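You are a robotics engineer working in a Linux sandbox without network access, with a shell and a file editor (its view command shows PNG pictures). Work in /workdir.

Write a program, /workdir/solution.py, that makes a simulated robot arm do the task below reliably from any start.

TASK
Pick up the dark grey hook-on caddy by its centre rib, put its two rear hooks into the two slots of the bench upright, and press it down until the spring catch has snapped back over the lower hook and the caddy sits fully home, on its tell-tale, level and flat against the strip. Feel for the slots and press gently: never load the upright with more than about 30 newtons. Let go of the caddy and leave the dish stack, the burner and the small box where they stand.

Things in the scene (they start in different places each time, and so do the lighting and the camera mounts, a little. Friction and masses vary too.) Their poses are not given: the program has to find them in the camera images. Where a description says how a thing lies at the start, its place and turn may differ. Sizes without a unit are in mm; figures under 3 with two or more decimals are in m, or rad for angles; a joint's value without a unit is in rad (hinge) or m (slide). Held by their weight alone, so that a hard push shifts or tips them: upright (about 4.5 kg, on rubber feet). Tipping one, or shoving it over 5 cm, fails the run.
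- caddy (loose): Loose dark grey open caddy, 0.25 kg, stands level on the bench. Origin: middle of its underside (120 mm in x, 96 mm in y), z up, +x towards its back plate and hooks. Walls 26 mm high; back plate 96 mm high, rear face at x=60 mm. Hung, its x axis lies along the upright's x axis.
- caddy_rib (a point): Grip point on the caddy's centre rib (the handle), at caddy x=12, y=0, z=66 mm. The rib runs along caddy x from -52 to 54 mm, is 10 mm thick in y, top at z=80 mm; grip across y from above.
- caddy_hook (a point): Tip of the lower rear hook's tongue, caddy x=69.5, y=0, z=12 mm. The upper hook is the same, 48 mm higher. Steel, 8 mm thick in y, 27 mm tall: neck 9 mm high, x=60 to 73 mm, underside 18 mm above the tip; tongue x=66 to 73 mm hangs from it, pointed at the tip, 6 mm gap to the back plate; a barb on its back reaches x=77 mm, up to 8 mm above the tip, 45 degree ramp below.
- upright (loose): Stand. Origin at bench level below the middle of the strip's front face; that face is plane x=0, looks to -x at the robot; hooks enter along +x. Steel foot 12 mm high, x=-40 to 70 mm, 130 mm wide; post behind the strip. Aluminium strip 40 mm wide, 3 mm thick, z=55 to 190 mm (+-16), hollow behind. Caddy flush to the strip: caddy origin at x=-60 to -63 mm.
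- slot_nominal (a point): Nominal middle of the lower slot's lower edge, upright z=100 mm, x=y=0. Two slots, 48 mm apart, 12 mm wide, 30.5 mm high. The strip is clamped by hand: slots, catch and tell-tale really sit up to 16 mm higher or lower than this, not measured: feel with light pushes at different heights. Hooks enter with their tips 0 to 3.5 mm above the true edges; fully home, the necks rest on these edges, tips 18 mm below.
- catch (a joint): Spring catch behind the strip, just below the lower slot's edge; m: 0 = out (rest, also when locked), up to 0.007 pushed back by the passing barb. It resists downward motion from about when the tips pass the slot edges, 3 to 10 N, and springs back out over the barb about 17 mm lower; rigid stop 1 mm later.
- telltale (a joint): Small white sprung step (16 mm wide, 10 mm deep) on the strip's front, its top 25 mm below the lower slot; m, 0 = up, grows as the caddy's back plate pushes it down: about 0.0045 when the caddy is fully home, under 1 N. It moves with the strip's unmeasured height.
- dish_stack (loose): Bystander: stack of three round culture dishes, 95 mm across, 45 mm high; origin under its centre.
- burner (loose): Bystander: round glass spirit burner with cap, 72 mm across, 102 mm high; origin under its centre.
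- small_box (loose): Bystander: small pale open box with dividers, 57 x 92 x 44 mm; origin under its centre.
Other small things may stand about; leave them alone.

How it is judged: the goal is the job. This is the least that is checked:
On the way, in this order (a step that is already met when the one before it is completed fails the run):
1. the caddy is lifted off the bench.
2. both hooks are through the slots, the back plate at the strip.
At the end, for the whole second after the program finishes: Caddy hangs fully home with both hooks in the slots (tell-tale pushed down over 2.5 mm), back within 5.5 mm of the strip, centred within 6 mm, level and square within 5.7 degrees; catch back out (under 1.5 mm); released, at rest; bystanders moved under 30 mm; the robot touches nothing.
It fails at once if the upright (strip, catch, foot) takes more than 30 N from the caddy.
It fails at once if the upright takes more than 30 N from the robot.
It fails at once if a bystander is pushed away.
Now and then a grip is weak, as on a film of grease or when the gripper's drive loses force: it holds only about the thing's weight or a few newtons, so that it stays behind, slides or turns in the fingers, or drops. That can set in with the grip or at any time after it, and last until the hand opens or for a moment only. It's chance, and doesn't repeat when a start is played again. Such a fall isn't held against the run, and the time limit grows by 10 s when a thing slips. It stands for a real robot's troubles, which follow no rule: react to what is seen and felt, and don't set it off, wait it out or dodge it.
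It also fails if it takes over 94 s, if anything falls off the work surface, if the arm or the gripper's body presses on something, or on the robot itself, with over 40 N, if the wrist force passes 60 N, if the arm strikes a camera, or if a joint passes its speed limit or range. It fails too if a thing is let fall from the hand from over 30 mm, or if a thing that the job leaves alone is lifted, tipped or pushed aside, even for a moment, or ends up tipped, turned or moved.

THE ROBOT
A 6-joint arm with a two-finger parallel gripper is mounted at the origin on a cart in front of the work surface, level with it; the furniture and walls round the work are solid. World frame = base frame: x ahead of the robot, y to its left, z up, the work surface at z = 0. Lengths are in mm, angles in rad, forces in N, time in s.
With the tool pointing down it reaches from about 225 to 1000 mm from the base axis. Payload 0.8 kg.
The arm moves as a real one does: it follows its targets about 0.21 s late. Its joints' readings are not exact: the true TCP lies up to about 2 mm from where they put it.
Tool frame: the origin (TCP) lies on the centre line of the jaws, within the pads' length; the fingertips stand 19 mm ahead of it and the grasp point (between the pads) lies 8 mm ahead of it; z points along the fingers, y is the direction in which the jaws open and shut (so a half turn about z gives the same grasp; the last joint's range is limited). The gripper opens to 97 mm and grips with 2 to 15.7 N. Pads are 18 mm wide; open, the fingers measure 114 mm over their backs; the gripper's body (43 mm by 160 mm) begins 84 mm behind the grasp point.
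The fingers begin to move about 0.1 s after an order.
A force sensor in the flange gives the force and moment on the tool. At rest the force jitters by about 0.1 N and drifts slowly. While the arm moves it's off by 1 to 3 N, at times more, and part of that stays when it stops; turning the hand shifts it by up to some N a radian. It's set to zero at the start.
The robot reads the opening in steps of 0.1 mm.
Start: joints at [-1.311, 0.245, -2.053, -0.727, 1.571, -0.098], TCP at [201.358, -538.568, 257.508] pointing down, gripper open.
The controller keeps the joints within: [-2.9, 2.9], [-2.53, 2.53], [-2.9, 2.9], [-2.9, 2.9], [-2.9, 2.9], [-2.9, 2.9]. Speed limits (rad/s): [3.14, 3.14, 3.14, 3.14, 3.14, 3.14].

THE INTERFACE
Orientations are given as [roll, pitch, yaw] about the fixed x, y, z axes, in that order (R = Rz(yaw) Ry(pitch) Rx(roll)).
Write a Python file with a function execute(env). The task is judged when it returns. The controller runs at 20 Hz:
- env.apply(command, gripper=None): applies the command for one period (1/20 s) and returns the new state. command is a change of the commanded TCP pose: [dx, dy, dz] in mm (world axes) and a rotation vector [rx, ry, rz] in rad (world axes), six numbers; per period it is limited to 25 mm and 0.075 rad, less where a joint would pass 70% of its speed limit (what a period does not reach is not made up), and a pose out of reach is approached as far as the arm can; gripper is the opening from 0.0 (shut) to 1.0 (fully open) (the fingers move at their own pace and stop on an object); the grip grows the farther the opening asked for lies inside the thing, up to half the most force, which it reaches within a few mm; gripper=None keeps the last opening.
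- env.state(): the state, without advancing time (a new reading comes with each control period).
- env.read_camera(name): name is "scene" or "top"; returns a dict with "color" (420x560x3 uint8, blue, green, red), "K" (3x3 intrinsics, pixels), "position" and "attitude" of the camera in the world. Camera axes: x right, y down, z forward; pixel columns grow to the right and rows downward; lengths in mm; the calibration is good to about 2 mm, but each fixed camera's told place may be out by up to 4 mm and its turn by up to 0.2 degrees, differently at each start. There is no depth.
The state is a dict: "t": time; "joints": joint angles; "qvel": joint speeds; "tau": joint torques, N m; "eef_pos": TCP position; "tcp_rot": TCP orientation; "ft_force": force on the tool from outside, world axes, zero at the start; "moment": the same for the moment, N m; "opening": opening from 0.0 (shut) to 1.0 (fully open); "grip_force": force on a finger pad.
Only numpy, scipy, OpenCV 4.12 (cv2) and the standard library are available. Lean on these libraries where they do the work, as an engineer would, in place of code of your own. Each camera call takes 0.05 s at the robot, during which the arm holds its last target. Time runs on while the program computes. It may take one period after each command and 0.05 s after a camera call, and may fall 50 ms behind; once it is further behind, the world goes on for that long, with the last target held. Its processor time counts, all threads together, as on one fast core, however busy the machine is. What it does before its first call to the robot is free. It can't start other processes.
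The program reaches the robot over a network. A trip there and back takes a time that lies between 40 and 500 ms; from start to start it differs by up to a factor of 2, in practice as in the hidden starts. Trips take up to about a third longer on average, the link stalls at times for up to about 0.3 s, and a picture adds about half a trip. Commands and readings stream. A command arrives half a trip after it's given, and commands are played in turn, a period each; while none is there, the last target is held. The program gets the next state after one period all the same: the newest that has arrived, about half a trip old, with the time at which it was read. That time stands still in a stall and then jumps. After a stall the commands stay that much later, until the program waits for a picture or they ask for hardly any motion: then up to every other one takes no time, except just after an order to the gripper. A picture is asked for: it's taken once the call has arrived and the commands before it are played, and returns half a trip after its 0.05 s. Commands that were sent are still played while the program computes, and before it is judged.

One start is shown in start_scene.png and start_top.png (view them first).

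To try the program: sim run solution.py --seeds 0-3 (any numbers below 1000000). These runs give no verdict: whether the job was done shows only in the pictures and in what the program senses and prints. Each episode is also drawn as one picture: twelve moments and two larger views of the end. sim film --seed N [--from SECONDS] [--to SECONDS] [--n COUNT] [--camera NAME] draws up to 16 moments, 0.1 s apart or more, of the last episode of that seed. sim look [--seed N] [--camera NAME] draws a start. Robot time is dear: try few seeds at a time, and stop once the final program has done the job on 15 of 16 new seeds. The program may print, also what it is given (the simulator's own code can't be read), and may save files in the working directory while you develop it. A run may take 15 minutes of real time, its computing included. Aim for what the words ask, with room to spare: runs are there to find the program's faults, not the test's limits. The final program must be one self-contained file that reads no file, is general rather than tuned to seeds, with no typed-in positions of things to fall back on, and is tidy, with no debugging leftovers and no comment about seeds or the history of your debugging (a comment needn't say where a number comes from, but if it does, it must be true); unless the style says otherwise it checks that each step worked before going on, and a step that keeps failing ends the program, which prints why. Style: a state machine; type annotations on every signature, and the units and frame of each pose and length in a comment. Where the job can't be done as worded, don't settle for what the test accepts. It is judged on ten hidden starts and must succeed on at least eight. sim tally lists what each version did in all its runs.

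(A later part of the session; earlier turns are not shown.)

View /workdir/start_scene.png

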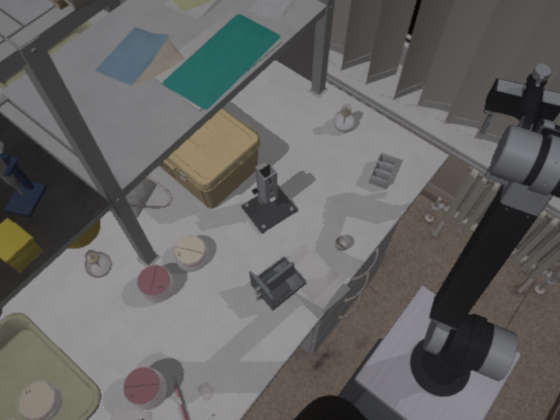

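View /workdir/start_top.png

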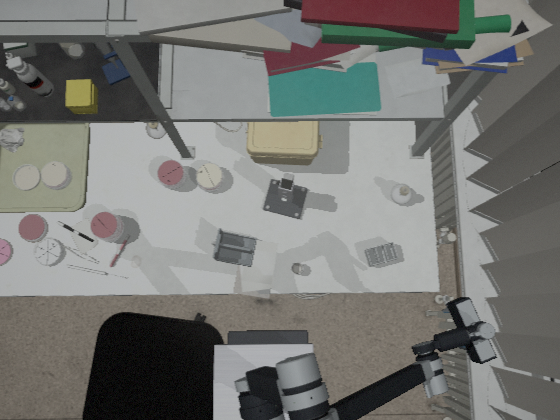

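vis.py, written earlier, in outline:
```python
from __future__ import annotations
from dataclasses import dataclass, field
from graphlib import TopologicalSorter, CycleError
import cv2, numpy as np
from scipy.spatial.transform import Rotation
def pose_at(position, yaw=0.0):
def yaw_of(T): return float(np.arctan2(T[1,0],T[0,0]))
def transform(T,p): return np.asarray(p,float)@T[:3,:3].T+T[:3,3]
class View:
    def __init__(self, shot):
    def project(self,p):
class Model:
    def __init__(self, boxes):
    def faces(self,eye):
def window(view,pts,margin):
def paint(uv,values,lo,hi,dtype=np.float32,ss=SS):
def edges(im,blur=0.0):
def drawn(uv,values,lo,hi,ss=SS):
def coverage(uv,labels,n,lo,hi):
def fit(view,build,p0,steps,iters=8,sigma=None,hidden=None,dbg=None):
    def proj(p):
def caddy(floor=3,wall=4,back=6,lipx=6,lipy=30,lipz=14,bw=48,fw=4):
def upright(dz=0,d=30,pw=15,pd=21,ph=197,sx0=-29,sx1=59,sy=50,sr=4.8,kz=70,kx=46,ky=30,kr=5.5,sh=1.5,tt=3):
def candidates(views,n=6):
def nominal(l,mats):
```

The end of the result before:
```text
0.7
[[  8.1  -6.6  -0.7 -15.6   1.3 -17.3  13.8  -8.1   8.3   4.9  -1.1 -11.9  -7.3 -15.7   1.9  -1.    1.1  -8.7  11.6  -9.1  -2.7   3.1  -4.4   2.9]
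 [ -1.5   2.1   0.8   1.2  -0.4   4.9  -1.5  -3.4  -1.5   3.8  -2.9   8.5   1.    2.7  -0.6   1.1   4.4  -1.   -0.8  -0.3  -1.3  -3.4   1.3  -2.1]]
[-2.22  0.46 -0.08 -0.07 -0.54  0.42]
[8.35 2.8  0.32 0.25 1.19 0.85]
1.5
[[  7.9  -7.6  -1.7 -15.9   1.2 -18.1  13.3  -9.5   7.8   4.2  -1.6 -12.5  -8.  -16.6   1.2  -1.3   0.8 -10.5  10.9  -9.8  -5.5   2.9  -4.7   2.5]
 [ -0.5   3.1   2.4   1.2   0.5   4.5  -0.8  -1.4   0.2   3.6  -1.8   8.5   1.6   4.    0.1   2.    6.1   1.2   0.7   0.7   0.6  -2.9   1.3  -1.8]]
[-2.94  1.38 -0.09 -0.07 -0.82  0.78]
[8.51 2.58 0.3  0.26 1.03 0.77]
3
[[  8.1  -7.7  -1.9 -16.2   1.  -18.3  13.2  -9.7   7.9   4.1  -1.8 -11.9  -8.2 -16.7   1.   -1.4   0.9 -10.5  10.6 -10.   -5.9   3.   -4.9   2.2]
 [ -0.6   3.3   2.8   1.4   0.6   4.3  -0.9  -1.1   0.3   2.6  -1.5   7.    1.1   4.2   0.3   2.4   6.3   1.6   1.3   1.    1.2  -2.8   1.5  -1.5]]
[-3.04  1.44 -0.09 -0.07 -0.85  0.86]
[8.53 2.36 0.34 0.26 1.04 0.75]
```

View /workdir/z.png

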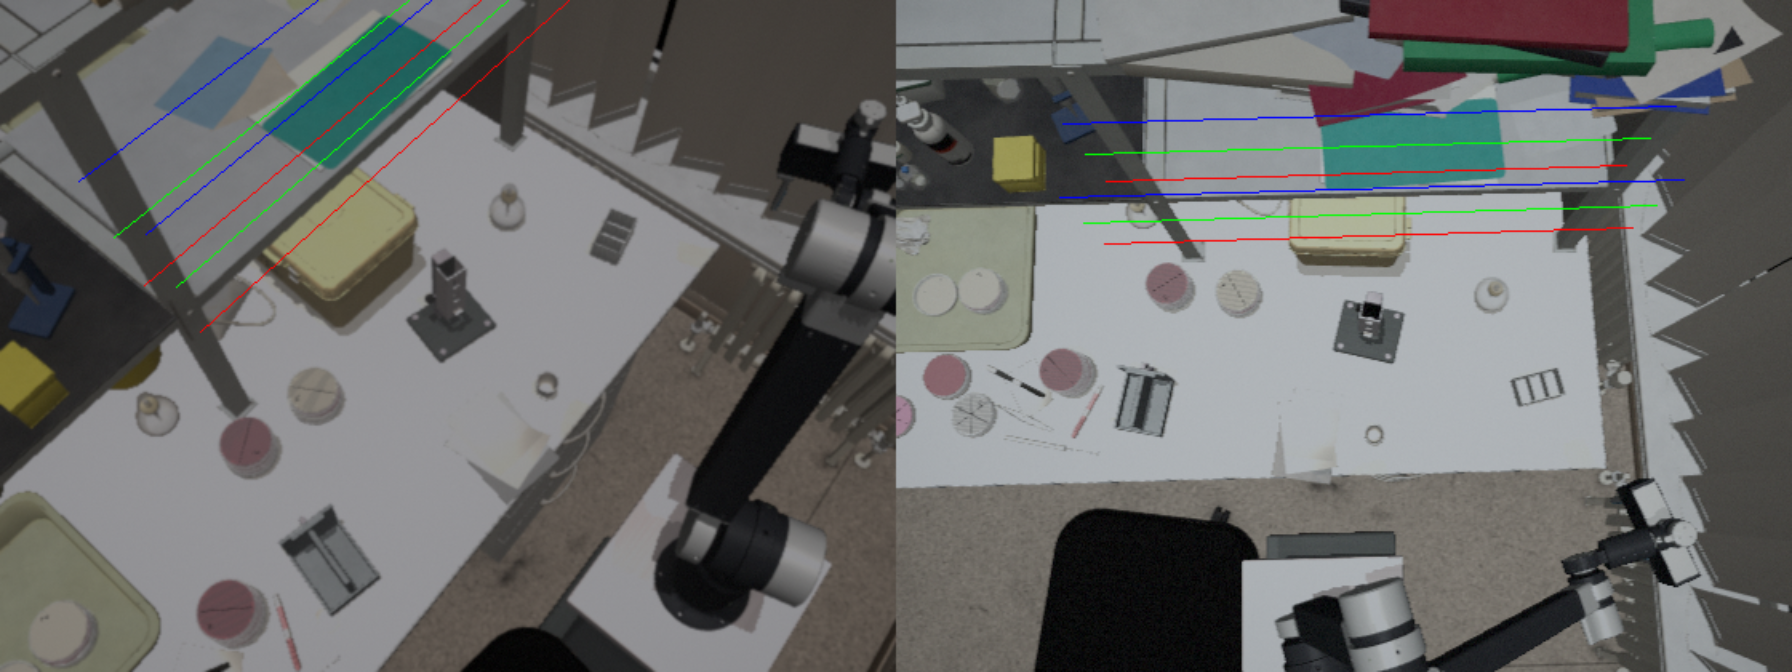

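```bash
cd /workdir; cat vis.py > exp1.py; cat >> exp1.py <<'E'
import pickle
def find(V,C,m,mats,yaws):
    R=[]
    for ci,(xy,_) in enumerate(C):
        for y in yaws:
            r=[match(v,m,pose_at([*xy,0],y),mats) for v in V]
            R.append((r[0][0]+r[1][0],ci,y,r[0][1],r[1][1]))
    return max(R,key=lambda r:r[0])
def execute(env):
    global BLUR
    log=[];pics=[]
    def look():
        d={n:env.read_camera(n) for n in ('scene','top')}; pics.append((d,env.state())); return [View(d[n]) for n in d]
    V=look(); C=candidates(V,8); m=caddy()
    b=find(V,C,m,[.55,.55,.8],np.arange(0,6.28,np.pi/15)); cs=[]
    for i,v in enumerate(V):
        BLUR=(.65,.5)[i]; cs.append(fit(v,lambda p:(m,pose_at([p[0],p[1],0],p[2])),[*b[3+i],b[2]],np.array([1,1,.02]))[0])
    b=find(V,C,upright(),[.3,.8,.8,1.1,.1,.8],np.arange(-.8,.81,.16)); us=[]
    for i,v in enumerate(V):
        BLUR=(.65,.5)[i]; us.append(max((fit(v,lambda p:(upright(p[3]),pose_at([p[0],p[1],0],p[2])),[*b[3+i],b[2],z],np.array([1,1,.02,1.5]),iters=10) for z in (-10,0,10)),key=lambda r:r[2])[0])
    c=np.mean(cs,0);u=np.mean(us,0); dz=us[0][3]+2; print(cs,us,env.state()['t'])
    s=env.state(); cmd=np.array([*s['eef_pos'],s['tcp_rot'][2]]); tag=['']
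    def step(t,g=None):
        nonlocal cmd
        d=t-cmd; s=env.apply([*d[:3],0,0,d[3]],g); cmd=t.copy(); log.append((tag[0],cmd,s)); return s
    def wait(T,g=None):
        for _ in range(int(T*20)): s=step(cmd,g)
        return s
    def move(t,v=250,w=1.0,g=None):
        t=np.array(t,float);a=cmd.copy(); n=int(20*max(.4,1.5*np.linalg.norm((t-a)[:3])/v,1.5*abs(t[3]-a[3])/w))
        for k in range(1,n+1):
            x=k/n; step(a+(t-a)*x*x*(3-2*x),g)
    Tc=pose_at([c[0],c[1],0],c[2]); g=transform(Tc,[12,0,74])
    q1=np.arctan2(g[1],g[0])-.11; yaw=q1+(c[2]-q1+np.pi)%(2*np.pi)-np.pi
    tag[0]='go';move([g[0],g[1],260,yaw],400,1.3,.55); move([*g,yaw]); wait(.6)
    tag[0]='close';wait(1.5,0.0)
    tag[0]='lift';move([g[0],g[1],74+88+dz,yaw],120); wait(1)
    Tu=pose_at([u[0],u[1],0],u[2])
    P=lambda x,y,z:np.array([*transform(Tu,[x+12,y,z+74]),u[2]])
    tag[0]='carry';move(P(-160,0,89.7+dz),200,1.); wait(1); look()
    move(P(-92,0,89.7+dz),100); wait(1); look()
    tag[0]='push'; f0=wait(.3)['ft_force']; x=-92
    while x<-58:
        x+=.2; s=step(P(x,0,89.7+dz))
        if np.linalg.norm(s['ft_force']-f0)>5: break
    tag[0]='hold';wait(1.5); look()
    if x>-62:
        tag[0]='down'; z=89.7+dz; x-=1; move(P(x,0,z)); f0=wait(.6)['ft_force']
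        while z>66+dz:
            z-=.2; s=step(P(x,0,z))
            if np.linalg.norm(s['ft_force']-f0)>14: break
        tag[0]='hold';wait(1);look(); tag[0]='open'; wait(1,.5); move(cmd+[0,0,60,0]); wait(.5);look()
    k='%d'%(abs(V[1].position[0])*1e4); print('KEY',k)
    pickle.dump(dict(log=log,pics=pics,cs=cs,us=us,u=u),open(f'data/e_{k}.pkl','wb'))
E
cat > ren.py <<'E'
import re,os,sys
t=sys.stdin.read(); print(t)
for blk in re.split(r'(?m)^(?=seed \d+:)',t):
    m=re.match(r'seed (\d+):.*?KEY (\d+)',blk,re.S)
    if m and os.path.exists(f'data/e_{m[2]}.pkl'): os.rename(f'data/e_{m[2]}.pkl',f'data/e{m[1]}.pkl')
E
sim run exp1.py --seeds 4-6 | python3 ren.py
```

```text
seed 4: ran (42.1 s, 1.63 s of it while the program computed)
  peaks (forces smoothed over 0.04 s; joint_speed as a share of its limit): {'wrist_N': 17.31, 'joint_speed': 0.34}
  printed:
    [array([464.1152695 , 355.90420778,   6.0828624 ]), array([462.75734086, 355.946394  ,   6.0705418 ])] [array([ 5.90420886e+02, -1.03998516e+02, -2.46798256e-01,  1.15636923e+00]), array([ 5.85069821e+02, -1.02469642e+02, -2.53930547e-01,  1.57973509e+00])] 2.2167
    KEY 2673886
seed 5: ran (27.28 s, 1.57 s of it while the program computed)
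  peaks (forces smoothed over 0.04 s; joint_speed as a share of its limit): {'wrist_N': 10.67, 'joint_speed': 0.31}
  printed:
    [array([409.37015573, 292.58620748,   2.31849602]), array([406.24208026, 292.39041154,   2.31261142])] [array([ 5.37437719e+02, -5.82826534e+00, -1.22251958e-01, -1.81033280e+01]), array([ 5.31641654e+02, -5.09920642e+00, -1.30103212e-01, -1.30012029e+01])] 2.0833
    KEY 2411794
seed 6: ran (31.25 s, 1.58 s of it while the program computed)
  peaks (forces smoothed over 0.04 s; joint_speed as a share of its limit): {'wrist_N': 8.69, 'joint_speed': 0.24}
  printed:
    [array([497.41233494, 137.10208953,   2.5068568 ]), array([494.78511326, 135.00633833,   2.50441506])] [array([ 5.51412281e+02, -1.53924080e+02, -7.18338866e-02,  1.32897455e+01]), array([ 5.48284719e+02, -1.54427014e+02, -7.09622587e-02,  1.24601265e+01])] 2.1167
    KEY 2498438
seed 4 drawn, picture: /workdir/pics/film_35_4.png
seed 5 drawn, picture: /workdir/pics/film_35_5.png
seed 6 drawn, picture: /workdir/pics/film_35_6.png
3 run
```

```bash
cd /workdir; cat > pl.py <<'E'
import pickle,sys,numpy as np,cv2
from vis import *
np.set_printoptions(suppress=True,linewidth=220,precision=2,floatmode='fixed')
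rows=[]
for sd in sys.argv[1:]:
    d=pickle.load(open(f'data/e{sd}.pkl','rb')); u=d['u']; Ti=np.linalg.inv(pose_at([u[0],u[1],0],u[2])); print('seed',sd)
    for i,(tag,c,s) in enumerate(d['log']):
        if i%{'go':30,'carry':12,'close':5,'lift':8}.get(tag,4)==0: print(tag,'%.2f'%s['t'],transform(Ti,c[:3])-[12,0,74],transform(Ti,s['eef_pos'])-[12,0,74],Ti[:3,:3]@s['ft_force'],Ti[:3,:3]@s['moment'],'%.1f %.1f'%(s['opening']*97,s['grip_force']))
for sd in (4,5,6):
    d=pickle.load(open(f'data/e{sd}.pkl','rb')); u=d['u']
    row=[]
    for k in (1,2):
      for n in ('scene','top'):
        v=View(d['pics'][k][0][n]); x,y=v.project(np.array([u[0]-80,u[1],120])).astype(int); row.append(d['pics'][k][0][n]['color'][y-55:y+55,x-55:x+55])
    rows.append(np.hstack(row))
cv2.imwrite('z.png',cv2.resize(np.vstack(rows),None,fx=4,fy=4,interpolation=cv2.INTER_CUBIC))
E
python3 pl.py 4 5
```

View /workdir/z.png

View /workdir/pics/film_35_4.png

```text
seed 4
go 2.27 [-278.69 -516.49  182.72] [-278.72 -517.08  182.73] [-0.06  0.14 -0.00] [ 0.01 -0.00 -0.01] 97.0 0.0
go 3.77 [-259.84 -121.89  184.11] [-265.37 -285.91  185.54] [1.17 0.10 0.17] [ 0.01 -0.04 -0.02] 53.3 0.0
go 5.27 [-235.86  379.90  185.88] [-245.00  233.58  187.51] [ 4.62 -0.79  0.47] [-0.02 -0.10  0.03] 53.3 0.0
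go 6.77 [-234.20  414.57    0.00] [-230.62  417.27   97.89] [ 3.71 -0.09 -1.02] [-0.01 -0.14  0.02] 53.3 0.0
close 7.53 [-234.20  414.57    0.00] [-233.17  414.68    2.24] [ 3.78 -0.30 -0.17] [-0.01 -0.10  0.04] 53.3 0.0
close 7.77 [-234.20  414.57    0.00] [-233.59  414.24    1.30] [ 4.13 -0.29 -0.29] [ 0.02 -0.14  0.04] 44.2 0.0
close 8.02 [-234.20  414.57    0.00] [-234.10  414.37    0.92] [ 4.91 -1.04  1.18] [-0.10 -0.29  0.09] 10.0 7.8
close 8.23 [-234.20  414.57    0.00] [-234.11  414.41    0.92] [ 4.30 -0.27  0.15] [-0.05 -0.12  0.03] 10.0 7.8
close 8.53 [-234.20  414.57    0.00] [-234.11  414.41    0.92] [ 4.38 -0.18  0.08] [-0.05 -0.10  0.02] 10.0 7.8
close 8.75 [-234.20  414.57    0.00] [-234.11  414.41    0.92] [4.30 0.01 0.10] [-0.05 -0.11  0.02] 10.0 7.8
lift 9.07 [-234.20  414.57    7.94] [-234.11  414.41    0.93] [ 4.30 -0.46 -0.02] [-0.08 -0.11  0.03] 10.0 7.8
lift 9.47 [-234.20  414.57   51.78] [-236.04  412.47    3.73] [ 4.49 -0.08 -2.89] [-0.01 -0.08  0.04] 10.0 7.8
lift 9.88 [-234.20  414.57   89.03] [-235.77  412.75   49.62] [ 2.97 -1.37 -2.17] [-0.00 -0.11  0.03] 10.0 7.8
lift 10.27 [-234.20  414.57   91.16] [-234.17  414.38   86.76] [ 3.63 -0.48 -3.20] [-0.03 -0.08  0.03] 10.0 7.8
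lift 10.68 [-234.20  414.57   91.16] [-234.34  414.21   91.41] [ 3.96 -0.52 -2.98] [-0.01 -0.07  0.02] 10.0 7.8
carry 11.28 [-232.31  404.01   91.20] [-234.22  414.33   91.93] [ 3.40 -0.31 -2.81] [-0.01 -0.06  0.02] 10.0 7.8
carry 11.85 [-219.49  332.38   91.49] [-229.01  390.00   92.55] [ 3.91 -0.84 -2.53] [ 0.01 -0.10  0.00] 10.0 7.8
carry 12.47 [-199.75  222.08   91.95] [-213.45  302.24   92.52] [ 3.59 -0.42 -2.63] [-0.00 -0.07  0.03] 10.0 7.8
carry 13.07 [-179.24  107.48   92.42] [-194.11  194.61   93.02] [ 4.41  0.51 -3.23] [ 0.00 -0.10  0.04] 10.0 7.8
carry 13.68 [-164.11   22.96   92.76] [-174.70   84.57   93.53] [ 2.42  0.53 -2.70] [-0.01 -0.07  0.03] 10.0 7.8
carry 14.28 [-160.00   -0.00   92.86] [-162.47   12.30   93.70] [ 3.37 -0.74 -3.43] [-0.04 -0.08  0.03] 10.0 7.8
carry 14.88 [-160.00   -0.00   92.86] [-161.16   -0.20   93.59] [ 3.85 -0.22 -3.28] [-0.01 -0.06  0.04] 10.0 7.8
carry 16.16 [-140.84   -0.00   92.86] [-159.64   -0.41   93.64] [ 3.52 -0.61 -2.54] [-0.03 -0.08  0.05] 10.0 7.8
carry 16.77 [-92.49   0.00  92.86] [-124.77   -1.29   93.64] [ 3.36 -0.77 -2.88] [-0.03 -0.07  0.02] 10.0 7.8
carry 17.38 [-92.00   0.00  92.86] [-92.40  -1.06  93.58] [ 3.65 -0.21 -2.71] [-0.00 -0.10  0.03] 10.0 7.8
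push 18.68 [-92.00   0.00  92.86] [-91.77  -0.46  93.64] [ 3.98 -0.24 -2.89] [-0.01 -0.09  0.02] 10.0 7.8
push 18.90 [-91.80  -0.00  92.86] [-91.77  -0.45  93.64] [ 3.72 -0.37 -3.05] [-0.02 -0.08  0.02] 10.0 7.8
push 19.04 [-91.00  -0.00  92.86] [-91.77  -0.45  93.64] [ 4.02 -0.17 -2.77] [-0.02 -0.10  0.02] 10.0 7.8
push 19.29 [-90.20  -0.00  92.86] [-91.77  -0.45  93.64] [ 4.01 -0.29 -3.23] [-0.01 -0.08  0.04] 10.0 7.8
push 19.48 [-89.40  -0.00  92.86] [-90.66  -0.48  93.72] [ 3.86 -0.45 -2.61] [-0.01 -0.10  0.02] 10.0 7.8
push 19.69 [-88.60   0.00  92.86] [-90.03  -0.41  93.56] [ 3.65 -0.46 -2.77] [-0.01 -0.09  0.04] 10.0 7.8
push 19.88 [-87.80   0.00  92.86] [-89.27  -0.43  93.62] [ 3.47 -0.35 -2.51] [-0.01 -0.08  0.03] 10.0 7.8
push 20.09 [-87.00   0.00  92.86] [-88.44  -0.44  93.64] [ 3.37 -0.49 -3.08] [-0.01 -0.07  0.04] 10.0 7.8
push 20.30 [-86.20  -0.00  92.86] [-87.61  -0.46  93.65] [ 3.53 -0.54 -2.96] [-0.01 -0.08  0.03] 10.0 7.8
push 20.47 [-85.40   0.00  92.86] [-86.95  -0.48  93.64] [ 3.55  0.20 -2.67] [-0.01 -0.09  0.04] 10.0 7.8
push 20.68 [-84.60   0.00  92.86] [-86.07  -0.50  93.64] [ 3.34 -0.55 -2.88] [-0.01 -0.07  0.03] 10.0 7.8
push 20.88 [-83.80   0.00  92.86] [-85.31  -0.52  93.64] [ 3.51 -0.47 -2.74] [-0.02 -0.06  0.01] 10.0 7.8
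push 21.07 [-83.00  -0.00  92.86] [-84.51  -0.53  93.64] [ 2.87 -0.36 -2.94] [-0.02 -0.05  0.01] 10.0 7.8
push 21.29 [-82.20   0.00  92.86] [-83.63  -0.55  93.64] [ 2.70 -0.89 -2.30] [-0.05 -0.06  0.02] 10.0 7.8
push 21.48 [-81.40  -0.00  92.86] [-82.90  -0.18  93.64] [ 3.03 -0.03 -2.67] [-0.02 -0.07  0.03] 10.0 7.8
push 21.69 [-80.60   0.00  92.86] [-82.07  -0.15  93.64] [ 3.01 -0.15 -2.27] [-0.02 -0.06  0.02] 10.0 7.8
push 21.87 [-79.80  -0.00  92.86] [-81.37  -0.17  93.64] [ 3.10 -0.03 -2.50] [-0.02 -0.06  0.02] 10.0 7.8
push 22.08 [-79.00   0.00  92.86] [-80.50  -0.19  93.64] [ 3.26 -0.08 -2.37] [-0.01 -0.07  0.03] 10.0 7.8
push 22.28 [-78.20  -0.00  92.86] [-79.70  -0.21  93.65] [ 3.69  0.24 -3.01] [-0.01 -0.09  0.02] 10.0 7.8
push 22.49 [-77.40   0.00  92.86] [-78.86  -0.22  93.64] [ 3.34  0.06 -2.56] [-0.01 -0.07  0.02] 10.0 7.8
push 22.69 [-76.60   0.00  92.86] [-78.06  -0.24  93.64] [ 3.57 -0.28 -3.25] [ 0.01 -0.08  0.03] 10.0 7.8
push 22.89 [-75.80   0.00  92.86] [-77.26  -0.25  93.64] [ 3.93 -0.69 -2.89] [-0.01 -0.08  0.03] 10.0 7.8
push 23.04 [-75.00   0.00  92.86] [-76.67  -0.27  93.64] [ 3.71 -0.10 -2.79] [-0.02 -0.06  0.03] 10.0 7.8
push 23.29 [-74.20   0.00  92.86] [-75.66  -0.29  93.64] [ 3.23 -0.39 -2.34] [-0.02 -0.08  0.02] 10.0 7.8
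push 23.48 [-73.40   0.00  92.86] [-74.89  -0.31  93.64] [ 3.33 -0.69 -2.49] [-0.02 -0.08  0.03] 10.0 7.8
push 23.69 [-72.60  -0.00  92.86] [-74.06  -0.32  93.64] [ 3.19 -0.98 -3.10] [-0.03 -0.05  0.02] 10.0 7.8
push 23.89 [-71.80   0.00  92.86] [-73.25  -0.34  93.64] [ 3.08 -0.63 -2.71] [-0.02 -0.06  0.04] 10.0 7.8
push 24.09 [-71.00  -0.00  92.86] [-72.45  -0.35  93.64] [ 2.91 -0.74 -2.51] [-0.02 -0.06  0.03] 10.0 7.8
push 24.28 [-70.20   0.00  92.86] [-71.68  -0.37  93.64] [ 3.16 -0.67 -2.80] [-0.03 -0.06  0.04] 10.0 7.8
push 24.49 [-69.40  -0.00  92.86] [-70.85  -0.39  93.64] [ 3.17 -0.49 -3.35] [-0.02 -0.07  0.03] 10.0 7.8
push 24.69 [-68.60   0.00  92.86] [-70.05  -0.41  93.64] [ 3.47  0.12 -2.97] [-0.01 -0.09  0.03] 10.0 7.8
push 24.88 [-67.80  -0.00  92.86] [-69.28  -0.42  93.64] [ 3.41 -0.69 -3.31] [-0.03 -0.08  0.02] 10.0 7.8
push 25.07 [-67.00   0.00  92.86] [-68.55  -0.44  93.64] [ 3.41 -0.46 -3.42] [-0.02 -0.07  0.03] 10.0 7.8
push 25.27 [-66.20   0.00  92.86] [-67.74  -0.46  93.64] [ 3.43 -0.21 -3.23] [-0.01 -0.08  0.02] 10.0 7.8
push 25.48 [-65.40   0.00  92.86] [-66.91  -0.48  93.64] [ 3.28 -0.81 -3.25] [-0.02 -0.07  0.04] 10.0 7.8
push 25.66 [-64.60   0.00  92.86] [-66.18  -0.49  93.64] [ 3.35 -0.47 -3.25] [-0.02 -0.09  0.04] 10.0 7.8
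push 25.88 [-63.80   0.00  92.86] [-65.27  -0.51  93.64] [ 3.93 -0.51 -2.84] [ 0.00 -0.10  0.04] 10.0 7.8
push 26.10 [-63.00   0.00  92.86] [-64.40  -0.53  93.64] [ 3.55 -0.03 -2.77] [-0.00 -0.08  0.02] 10.0 7.8
push 26.26 [-62.20   0.00  92.86] [-63.77  -0.54  93.64] [ 3.85 -0.28 -3.07] [ 0.01 -0.08  0.03] 10.0 7.8
push 26.46 [-61.40   0.00  92.86] [-62.97  -0.56  93.64] [ 3.11 -0.27 -3.43] [-0.00 -0.08  0.02] 10.0 7.8
push 26.68 [-60.60   0.00  92.86] [-62.07  -0.58  93.64] [ 3.25 -0.12 -3.15] [-0.03 -0.06  0.02] 10.0 7.8
push 26.88 [-59.80  -0.00  92.86] [-61.43  -0.58  93.56] [ 2.23  0.12 -2.80] [-0.02  0.06 -0.01] 10.0 7.8
push 27.07 [-59.00  -0.00  92.86] [-61.27  -0.59  93.10] [-0.11  0.06 -2.42] [-0.02  0.42 -0.03] 10.0 7.8
hold 27.29 [-58.60   0.00  92.86] [-61.09  -0.58  92.65] [-2.66  0.26 -1.25] [ 0.02  0.98 -0.06] 10.0 7.9
hold 27.50 [-58.60   0.00  92.86] [-60.98  -0.59  92.16] [-4.05 -0.03 -0.71] [-0.00  1.22 -0.09] 10.0 7.9
hold 27.69 [-58.60   0.00  92.86] [-60.95  -0.59  91.92] [-4.65 -0.18 -0.65] [-0.01  1.29 -0.10] 10.0 7.9
hold 27.89 [-58.60   0.00  92.86] [-60.93  -0.59  91.89] [-4.81 -0.11 -0.68] [-0.01  1.32 -0.09] 10.0 7.9
hold 28.07 [-58.60   0.00  92.86] [-60.94  -0.59  91.88] [-4.70 -0.35 -0.68] [-0.02  1.33 -0.10] 10.0 7.9
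hold 28.29 [-58.60   0.00  92.86] [-60.94  -0.59  91.88] [-4.72 -0.12 -0.69] [-0.02  1.33 -0.08] 10.0 7.9
hold 28.49 [-58.60   0.00  92.86] [-60.94  -0.59  91.88] [-4.71 -0.24 -0.57] [-0.01  1.32 -0.10] 10.0 7.9
hold 28.68 [-58.60   0.00  92.86] [-60.94  -0.59  91.88] [-4.86 -0.24 -0.71] [-0.02  1.33 -0.10] 10.0 7.9
down 29.56 [-59.10   0.00  92.86] [-60.94  -0.59  91.88] [-4.71 -0.38 -0.64] [-0.01  1.33 -0.11] 10.0 7.9
down 29.77 [-59.60   0.00  92.86] [-60.94  -0.59  91.88] [-4.92 -0.35 -0.80] [-0.03  1.32 -0.11] 10.0 7.9
down 29.98 [-59.60   0.00  92.86] [-60.94  -0.59  91.88] [-4.57 -0.16 -0.59] [-0.01  1.32 -0.10] 10.0 7.9
down 30.17 [-59.60   0.00  92.86] [-60.94  -0.59  91.88] [-4.80 -0.31 -0.91] [-0.01  1.32 -0.08] 10.0 7.9
down 30.38 [-59.60   0.00  92.86] [-60.93  -0.59  91.88] [-4.88 -0.23 -0.63] [-0.01  1.32 -0.09] 10.0 7.9
down 30.55 [-59.60   0.00  92.06] [-60.93  -0.59  91.88] [-4.77 -0.26 -0.85] [-0.02  1.34 -0.09] 10.0 7.9
down 30.77 [-59.60   0.00  91.26] [-60.94  -0.59  91.88] [-4.80 -0.28 -1.00] [-0.01  1.31 -0.10] 10.0 7.9
down 30.97 [-59.60   0.00  90.46] [-60.94  -0.60  91.88] [-4.70 -0.11 -0.89] [-0.02  1.32 -0.07] 10.0 7.9
down 31.17 [-59.60   0.00  89.66] [-60.91  -0.59  91.02] [-4.59 -0.44 -1.28] [-0.01  1.32 -0.10] 10.0 7.9
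down 31.35 [-59.60   0.00  88.86] [-60.80  -0.59  90.59] [-8.44 -0.48  2.53] [ 0.01  2.08 -0.06] 10.0 7.9
down 31.56 [-59.60   0.00  88.06] [-60.55  -0.59  90.33] [-12.14  -1.01   6.08] [-0.01  2.69 -0.06] 10.0 7.8
down 31.77 [-59.60   0.00  87.26] [-60.45  -0.60  89.50] [-11.91  -0.91   4.02] [-0.02  2.65 -0.07] 10.0 7.9
down 31.96 [-59.60   0.00  86.46] [-60.20  -0.60  88.96] [-12.29  -0.81   5.21] [ 0.00  2.81 -0.05] 10.0 7.8
down 32.17 [-59.60   0.00  85.66] [-59.86  -0.61  88.38] [-13.19  -1.35   5.42] [-0.00  2.88 -0.06] 10.0 7.8
down 32.38 [-59.60   0.00  84.86] [-59.51  -0.62  87.83] [-13.06  -0.78   5.14] [-0.01  2.82 -0.06] 10.0 7.8
down 32.57 [-59.60   0.00  84.06] [-59.16  -0.62  87.36] [-12.96  -0.66   5.56] [-0.00  2.80 -0.05] 10.0 7.8
down 32.78 [-59.60   0.00  83.26] [-58.93  -0.63  86.67] [-13.10  -0.64   5.96] [-0.00  2.84 -0.06] 10.0 7.8
down 32.94 [-59.60   0.00  82.46] [-58.92  -0.63  85.90] [-12.44  -1.25   4.29] [-0.02  2.70 -0.05] 10.0 7.8
down 33.17 [-59.60   0.00  81.66] [-58.98  -0.64  84.62] [-10.21  -0.56   1.79] [-0.05  2.32 -0.05] 10.0 7.8
down 33.38 [-59.60   0.00  80.86] [-59.03  -0.65  83.55] [-8.89 -0.66 -0.19] [-0.04  2.11 -0.05] 10.0 7.8
down 33.58 [-59.60   0.00  80.06] [-59.10  -0.64  82.54] [-8.12 -0.51 -0.72] [-0.04  2.06 -0.05] 10.0 7.8
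down 33.76 [-59.60   0.00  79.26] [-59.11  -0.64  81.78] [-7.98 -0.82 -0.79] [-0.03  2.04 -0.04] 10.0 7.8
down 33.84 [-59.60   0.00  78.46] [-59.10  -0.64  81.46] [-7.76 -0.49 -0.64] [-0.05  2.03 -0.03] 10.0 7.8
down 34.17 [-59.60   0.00  77.66] [-59.22  -0.64  80.06] [-7.00 -0.47 -1.88] [-0.04  1.95 -0.07] 10.0 7.8
down 34.34 [-59.60   0.00  76.86] [-59.29  -0.65  79.61] [-6.84 -0.68 -2.64] [-0.07  1.90 -0.08] 10.0 7.8
down 34.58 [-59.60   0.00  76.06] [-59.42  -0.63  78.51] [-6.22 -0.43 -3.81] [-0.01  1.72 -0.05] 10.0 7.8
down 34.77 [-59.60   0.00  75.26] [-59.24  -0.63  77.94] [-6.98 -0.50 -3.57] [-0.02  1.69 -0.03] 10.0 7.8
down 34.98 [-59.60   0.00  74.46] [-59.01  -0.63  77.33] [-6.40 -0.74 -3.20] [-0.02  1.66 -0.07] 10.0 7.8
down 35.16 [-59.60   0.00  73.66] [-58.84  -0.64  76.91] [-7.36 -0.33 -1.50] [-0.03  1.78 -0.04] 10.0 7.9
down 35.36 [-59.60   0.00  72.86] [-58.56  -0.64  76.36] [-6.82 -0.32 -1.29] [-0.03  1.72 -0.06] 10.0 7.9
down 35.57 [-59.60   0.00  72.06] [-58.32  -0.63  75.76] [-7.44 -0.22 -0.72] [ 0.02  1.76 -0.07] 10.0 7.8
down 35.78 [-59.60   0.00  71.26] [-58.31  -0.64  74.94] [-7.64 -0.25 -0.40] [-0.01  1.78 -0.06] 10.0 7.9
down 35.98 [-59.60   0.00  70.46] [-58.24  -0.62  74.48] [-10.49  -0.03   4.17] [ 0.07  2.33 -0.06] 10.0 7.8
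down 36.17 [-59.60   0.00  69.66] [-58.01  -0.61  74.35] [-10.99   0.19   6.68] [ 0.09  2.52 -0.07] 10.0 7.8
hold 36.37 [-59.60   0.00  69.06] [-57.47  -0.62  74.16] [-10.13   0.38   8.21] [ 0.11  2.43 -0.07] 10.0 7.8
hold 36.58 [-59.60   0.00  69.06] [-56.90  -0.63  73.92] [-10.06   0.26  10.07] [ 0.11  2.37 -0.05] 10.0 7.8
hold 36.77 [-59.60   0.00  69.06] [-56.39  -0.64  73.68] [-9.16  0.15 11.08] [ 0.11  2.25 -0.05] 10.0 7.8
hold 36.98 [-59.60   0.00  69.06] [-56.09  -0.65  73.50] [-8.62  0.31 11.85] [ 0.11  2.16 -0.06] 10.0 7.8
hold 37.17 [-59.60   0.00  69.06] [-56.07  -0.64  73.50] [-9.03  0.18 11.50] [ 0.12  2.19 -0.06] 10.0 7.8
open 38.08 [-59.60   0.00  69.06] [-56.07  -0.65  73.50] [-8.96  0.29 11.35] [ 0.11  2.20 -0.05] 10.0 7.8
open 38.26 [-59.60   0.00  69.06] [-56.07  -0.64  73.50] [-9.00  0.37 11.25] [ 0.12  2.20 -0.06] 10.0 7.8
open 38.44 [-59.60   0.00  69.06] [-55.58  -0.70  72.68] [ 4.50 -0.25  0.06] [-0.02 -0.14  0.03] 23.8 0.0
open 38.65 [-59.60   0.00  69.06] [-55.91  -0.71  72.00] [ 4.25 -1.04 -0.26] [-0.02 -0.12  0.03] 47.3 0.0
open 38.83 [-59.60   0.00  69.06] [-58.19  -0.65  70.55] [ 3.24 -0.52 -0.60] [-0.02 -0.09  0.01] 48.5 0.0
open 39.08 [-59.60   0.00  71.63] [-59.03  -0.49  70.04] [ 4.04 -0.53 -0.09] [-0.03 -0.11  0.03] 48.5 0.0
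open 39.30 [-59.60   0.00 110.07] [-59.27  -0.11  69.91] [ 3.82 -0.39  0.08] [-0.01 -0.13  0.03] 48.5 0.0
open 39.47 [-59.60   0.00 129.06] [-61.49  -0.06  69.64] [ 3.35 -0.63 -1.89] [-0.01 -0.12  0.02] 48.5 0.0
open 39.69 [-59.60   0.00 129.06] [-63.85  -0.00 100.18] [ 4.38 -0.49  1.30] [-0.01 -0.12  0.03] 48.5 0.0
open 39.85 [-59.60   0.00 129.06] [-62.48  -0.03 118.80] [ 3.87 -0.16  0.21] [-0.02 -0.14  0.03] 48.5 0.0
seed 5
go 2.13 [-275.59 -569.96  182.72] [-275.62 -570.35  182.72] [ 0.13  0.06 -0.07] [-0.02 -0.01  0.01] 97.0 0.0
go 3.63 [-245.77 -289.62  183.79] [-257.24 -405.62  184.69] [-2.48 -1.62 -1.18] [-0.14  0.09  0.11] 53.3 0.0
go 5.13 [-198.34  156.31  185.50] [-212.96   43.17  185.48] [ 2.66 -5.99  0.95] [-0.39 -0.08  0.24] 53.3 0.0
go 6.64 [-184.40  287.36  105.65] [-182.42  287.70  181.89] [ 4.71 -4.86  0.97] [-0.34 -0.26  0.20] 53.3 0.0
close 7.88 [-184.40  287.36   -0.00] [-183.34  287.47    2.05] [ 4.19 -5.05  0.05] [-0.31 -0.21  0.18] 53.3 0.0
close 8.10 [-184.40  287.36   -0.00] [-183.85  287.07    1.27] [ 3.94 -4.60  0.12] [-0.31 -0.24  0.16] 50.9 0.0
close 8.38 [-184.40  287.36   -0.00] [-184.09  286.86    0.87] [ 2.14 -5.58  2.67] [-0.63  0.14  0.15] 11.5 1.7
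close 8.63 [-184.40  287.36   -0.00] [-184.30  287.02    0.86] [ 4.63 -4.83 -0.78] [-0.29 -0.35  0.16] 10.0 7.8
close 8.88 [-184.40  287.36   -0.00] [-184.31  287.03    0.85] [ 4.45 -4.80 -0.38] [-0.29 -0.34  0.17] 10.0 7.8
close 9.14 [-184.40  287.36   -0.00] [-184.32  287.03    0.85] [ 4.57 -5.06 -0.62] [-0.31 -0.33  0.16] 10.0 7.8
lift 9.72 [-184.40  287.36   32.78] [-184.49  286.92    0.84] [ 6.36 -3.25  2.96] [-0.04 -0.56  0.18] 10.0 7.9
lift 10.12 [-184.40  287.36   71.18] [-188.46  283.85   34.61] [ 4.14 -4.77 -2.23] [-0.30 -0.27  0.18] 10.0 7.8
lift 10.53 [-184.40  287.36   71.90] [-185.56  286.09   69.37] [ 4.15 -4.46 -2.42] [-0.27 -0.27  0.18] 10.0 7.8
lift 10.93 [-184.40  287.36   71.90] [-184.59  286.84   72.20] [ 3.74 -5.24 -2.02] [-0.33 -0.26  0.17] 10.0 7.8
carry 11.73 [-182.91  269.76   72.00] [-183.29  286.32   74.14] [ 3.31 -5.31 -2.52] [-0.33 -0.21  0.16] 10.0 7.8
carry 12.33 [-178.66  219.76   72.30] [-180.24  251.34   73.67] [ 1.88 -4.64 -1.27] [-0.34 -0.16  0.17] 10.0 7.8
carry 12.94 [-172.95  152.53   72.69] [-174.88  191.32   74.06] [ 1.99 -6.58 -2.48] [-0.38 -0.12  0.25] 10.0 7.8
carry 13.51 [-167.08   83.39   73.10] [-169.09  125.37   74.46] [ 0.07 -6.48 -1.94] [-0.35 -0.01  0.22] 10.0 7.8
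carry 14.12 [-162.35   27.65   73.43] [-163.34   58.13   74.86] [-2.48 -3.53 -1.68] [-0.28  0.08  0.18] 10.0 7.8
carry 14.74 [-160.05    0.64   73.59] [-159.47   11.80   75.14] [-1.36 -2.22 -2.05] [-0.19  0.08  0.13] 10.0 7.8
carry 15.26 [-160.00   -0.00   73.60] [-159.75   -0.15   74.43] [-2.16 -2.60 -2.33] [-0.15  0.13  0.12] 10.0 7.8
carry 16.39 [-158.10   -0.00   73.60] [-159.82   -0.45   74.39] [-1.72 -2.47 -2.50] [-0.19  0.11  0.13] 10.0 7.8
carry 16.97 [-106.69    0.00   73.60] [-139.13   -0.41   75.48] [-0.71 -2.64 -1.73] [-0.19  0.09  0.11] 10.0 7.8
carry 17.58 [-92.00   0.00  73.60] [-93.86  -0.47  74.35] [-1.48 -3.07 -2.39] [-0.19  0.09  0.11] 10.0 7.8
carry 18.18 [-92.00   0.00  73.60] [-91.86  -0.44  74.39] [-1.47 -3.06 -2.86] [-0.21  0.10  0.12] 10.0 7.8
push 18.85 [-92.00   0.00  73.60] [-91.82  -0.45  74.39] [-1.68 -2.96 -2.76] [-0.20  0.12  0.13] 10.0 7.8
push 19.07 [-92.00   0.00  73.60] [-91.82  -0.44  74.39] [-1.62 -2.97 -2.74] [-0.20  0.09  0.13] 10.0 7.8
push 19.27 [-91.20   0.00  73.60] [-91.82  -0.45  74.39] [-1.85 -3.13 -2.56] [-0.21  0.09  0.11] 10.0 7.8
push 19.48 [-90.40   0.00  73.60] [-91.59  -0.44  74.49] [-1.33 -3.10 -2.62] [-0.22  0.11  0.12] 10.0 7.8
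push 19.67 [-89.60   0.00  73.60] [-90.65  -0.43  74.32] [-0.95 -2.78 -2.34] [-0.17  0.09  0.13] 10.0 7.8
push 19.88 [-88.80   0.00  73.60] [-89.93  -0.42  74.32] [-1.51 -2.76 -2.13] [-0.19  0.09  0.11] 10.0 7.8
push 20.07 [-88.00   0.00  73.60] [-89.16  -0.42  74.37] [-1.60 -3.06 -2.22] [-0.18  0.11  0.11] 10.0 7.8
push 20.26 [-87.20   0.00  73.60] [-88.43  -0.41  74.38] [-1.69 -3.16 -2.07] [-0.18  0.10  0.12] 10.0 7.8
push 20.48 [-86.40   0.00  73.60] [-87.57  -0.40  74.39] [-1.60 -2.93 -2.06] [-0.18  0.12  0.12] 10.0 7.8
push 20.66 [-85.60   0.00  73.60] [-86.85  -0.39  74.38] [-1.53 -3.39 -1.99] [-0.19  0.09  0.13] 10.0 7.8
push 20.87 [-84.80   0.00  73.60] [-86.01  -0.38  74.39] [-1.41 -3.21 -1.90] [-0.19  0.11  0.14] 10.0 7.8
push 21.07 [-84.00   0.00  73.60] [-85.21  -0.37  74.38] [-1.21 -3.19 -1.68] [-0.20  0.08  0.11] 10.0 7.8
push 21.27 [-83.20   0.00  73.60] [-84.38  -0.36  74.39] [-1.02 -3.34 -1.35] [-0.17  0.09  0.10] 10.0 7.8
push 21.47 [-82.40   0.00  73.60] [-83.57  -0.71  74.38] [-1.08 -2.73 -2.02] [-0.17  0.08  0.09] 10.0 7.8
push 21.68 [-81.60   0.00  73.60] [-82.74  -0.70  74.39] [-1.09 -2.81 -1.93] [-0.18  0.07  0.10] 10.0 7.8
push 21.88 [-80.80   0.00  73.60] [-81.94  -0.69  74.39] [-1.18 -2.67 -2.46] [-0.18  0.07  0.09] 10.0 7.8
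push 22.07 [-80.00   0.00  73.60] [-81.18  -0.68  74.38] [-1.28 -2.93 -2.34] [-0.18  0.08  0.11] 10.0 7.8
push 22.27 [-79.20   0.00  73.60] [-80.34  -0.67  74.38] [-1.42 -2.42 -2.23] [-0.16  0.10  0.10] 10.0 7.8
push 22.47 [-78.40  -0.00  73.60] [-79.57  -0.66  74.39] [-1.31 -2.68 -2.25] [-0.18  0.11  0.11] 10.0 7.8
push 22.67 [-77.60   0.00  73.60] [-78.77  -0.66  74.39] [-1.65 -2.36 -2.22] [-0.16  0.13  0.12] 10.0 7.8
push 22.87 [-76.80   0.00  73.60] [-77.98  -0.65  74.38] [-1.54 -2.79 -2.27] [-0.15  0.10  0.10] 10.0 7.8
push 23.02 [-76.00   0.00  73.60] [-77.38  -0.64  74.38] [-1.41 -2.72 -2.52] [-0.17  0.11  0.12] 10.0 7.8
push 23.25 [-75.20   0.00  73.60] [-76.48  -0.64  74.39] [-1.51 -3.11 -2.01] [-0.19  0.10  0.12] 10.0 7.8
push 23.47 [-74.40   0.00  73.60] [-75.73  -0.63  74.39] [-1.45 -2.75 -1.97] [-0.16  0.13  0.13] 10.0 7.8
push 23.66 [-73.60   0.00  73.60] [-74.98  -0.61  74.38] [-1.86 -3.12 -2.48] [-0.21  0.14  0.14] 10.0 7.8
push 23.88 [-72.80   0.00  73.60] [-74.60  -0.61  74.19] [-4.57 -3.50 -0.09] [-0.23  0.56  0.15] 10.0 7.8
hold 24.07 [-72.40   0.00  73.60] [-74.39  -0.62  73.97] [-8.27 -3.98  2.61] [-0.29  1.16  0.13] 10.0 7.8
hold 24.27 [-72.40   0.00  73.60] [-74.31  -0.63  73.69] [-10.65  -4.40   4.78] [-0.33  1.57  0.13] 10.0 7.9
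hold 24.48 [-72.40   0.00  73.60] [-74.27  -0.63  73.61] [-11.07  -4.16   4.85] [-0.32  1.68  0.12] 10.0 7.9
hold 24.67 [-72.40   0.00  73.60] [-74.26  -0.62  73.61] [-11.21  -4.01   5.01] [-0.32  1.70  0.12] 10.0 7.9
hold 24.88 [-72.40   0.00  73.60] [-74.26  -0.62  73.59] [-10.92  -4.17   5.10] [-0.33  1.68  0.13] 10.0 7.9
hold 25.07 [-72.40   0.00  73.60] [-74.27  -0.62  73.59] [-11.03  -3.99   5.04] [-0.32  1.70  0.12] 10.0 7.9
hold 25.25 [-72.40   0.00  73.60] [-74.27  -0.62  73.59] [-11.29  -4.14   4.86] [-0.34  1.71  0.13] 10.0 7.9
hold 25.48 [-72.40   0.00  73.60] [-74.27  -0.63  73.59] [-11.09  -3.93   5.01] [-0.35  1.69  0.13] 10.0 7.9
```

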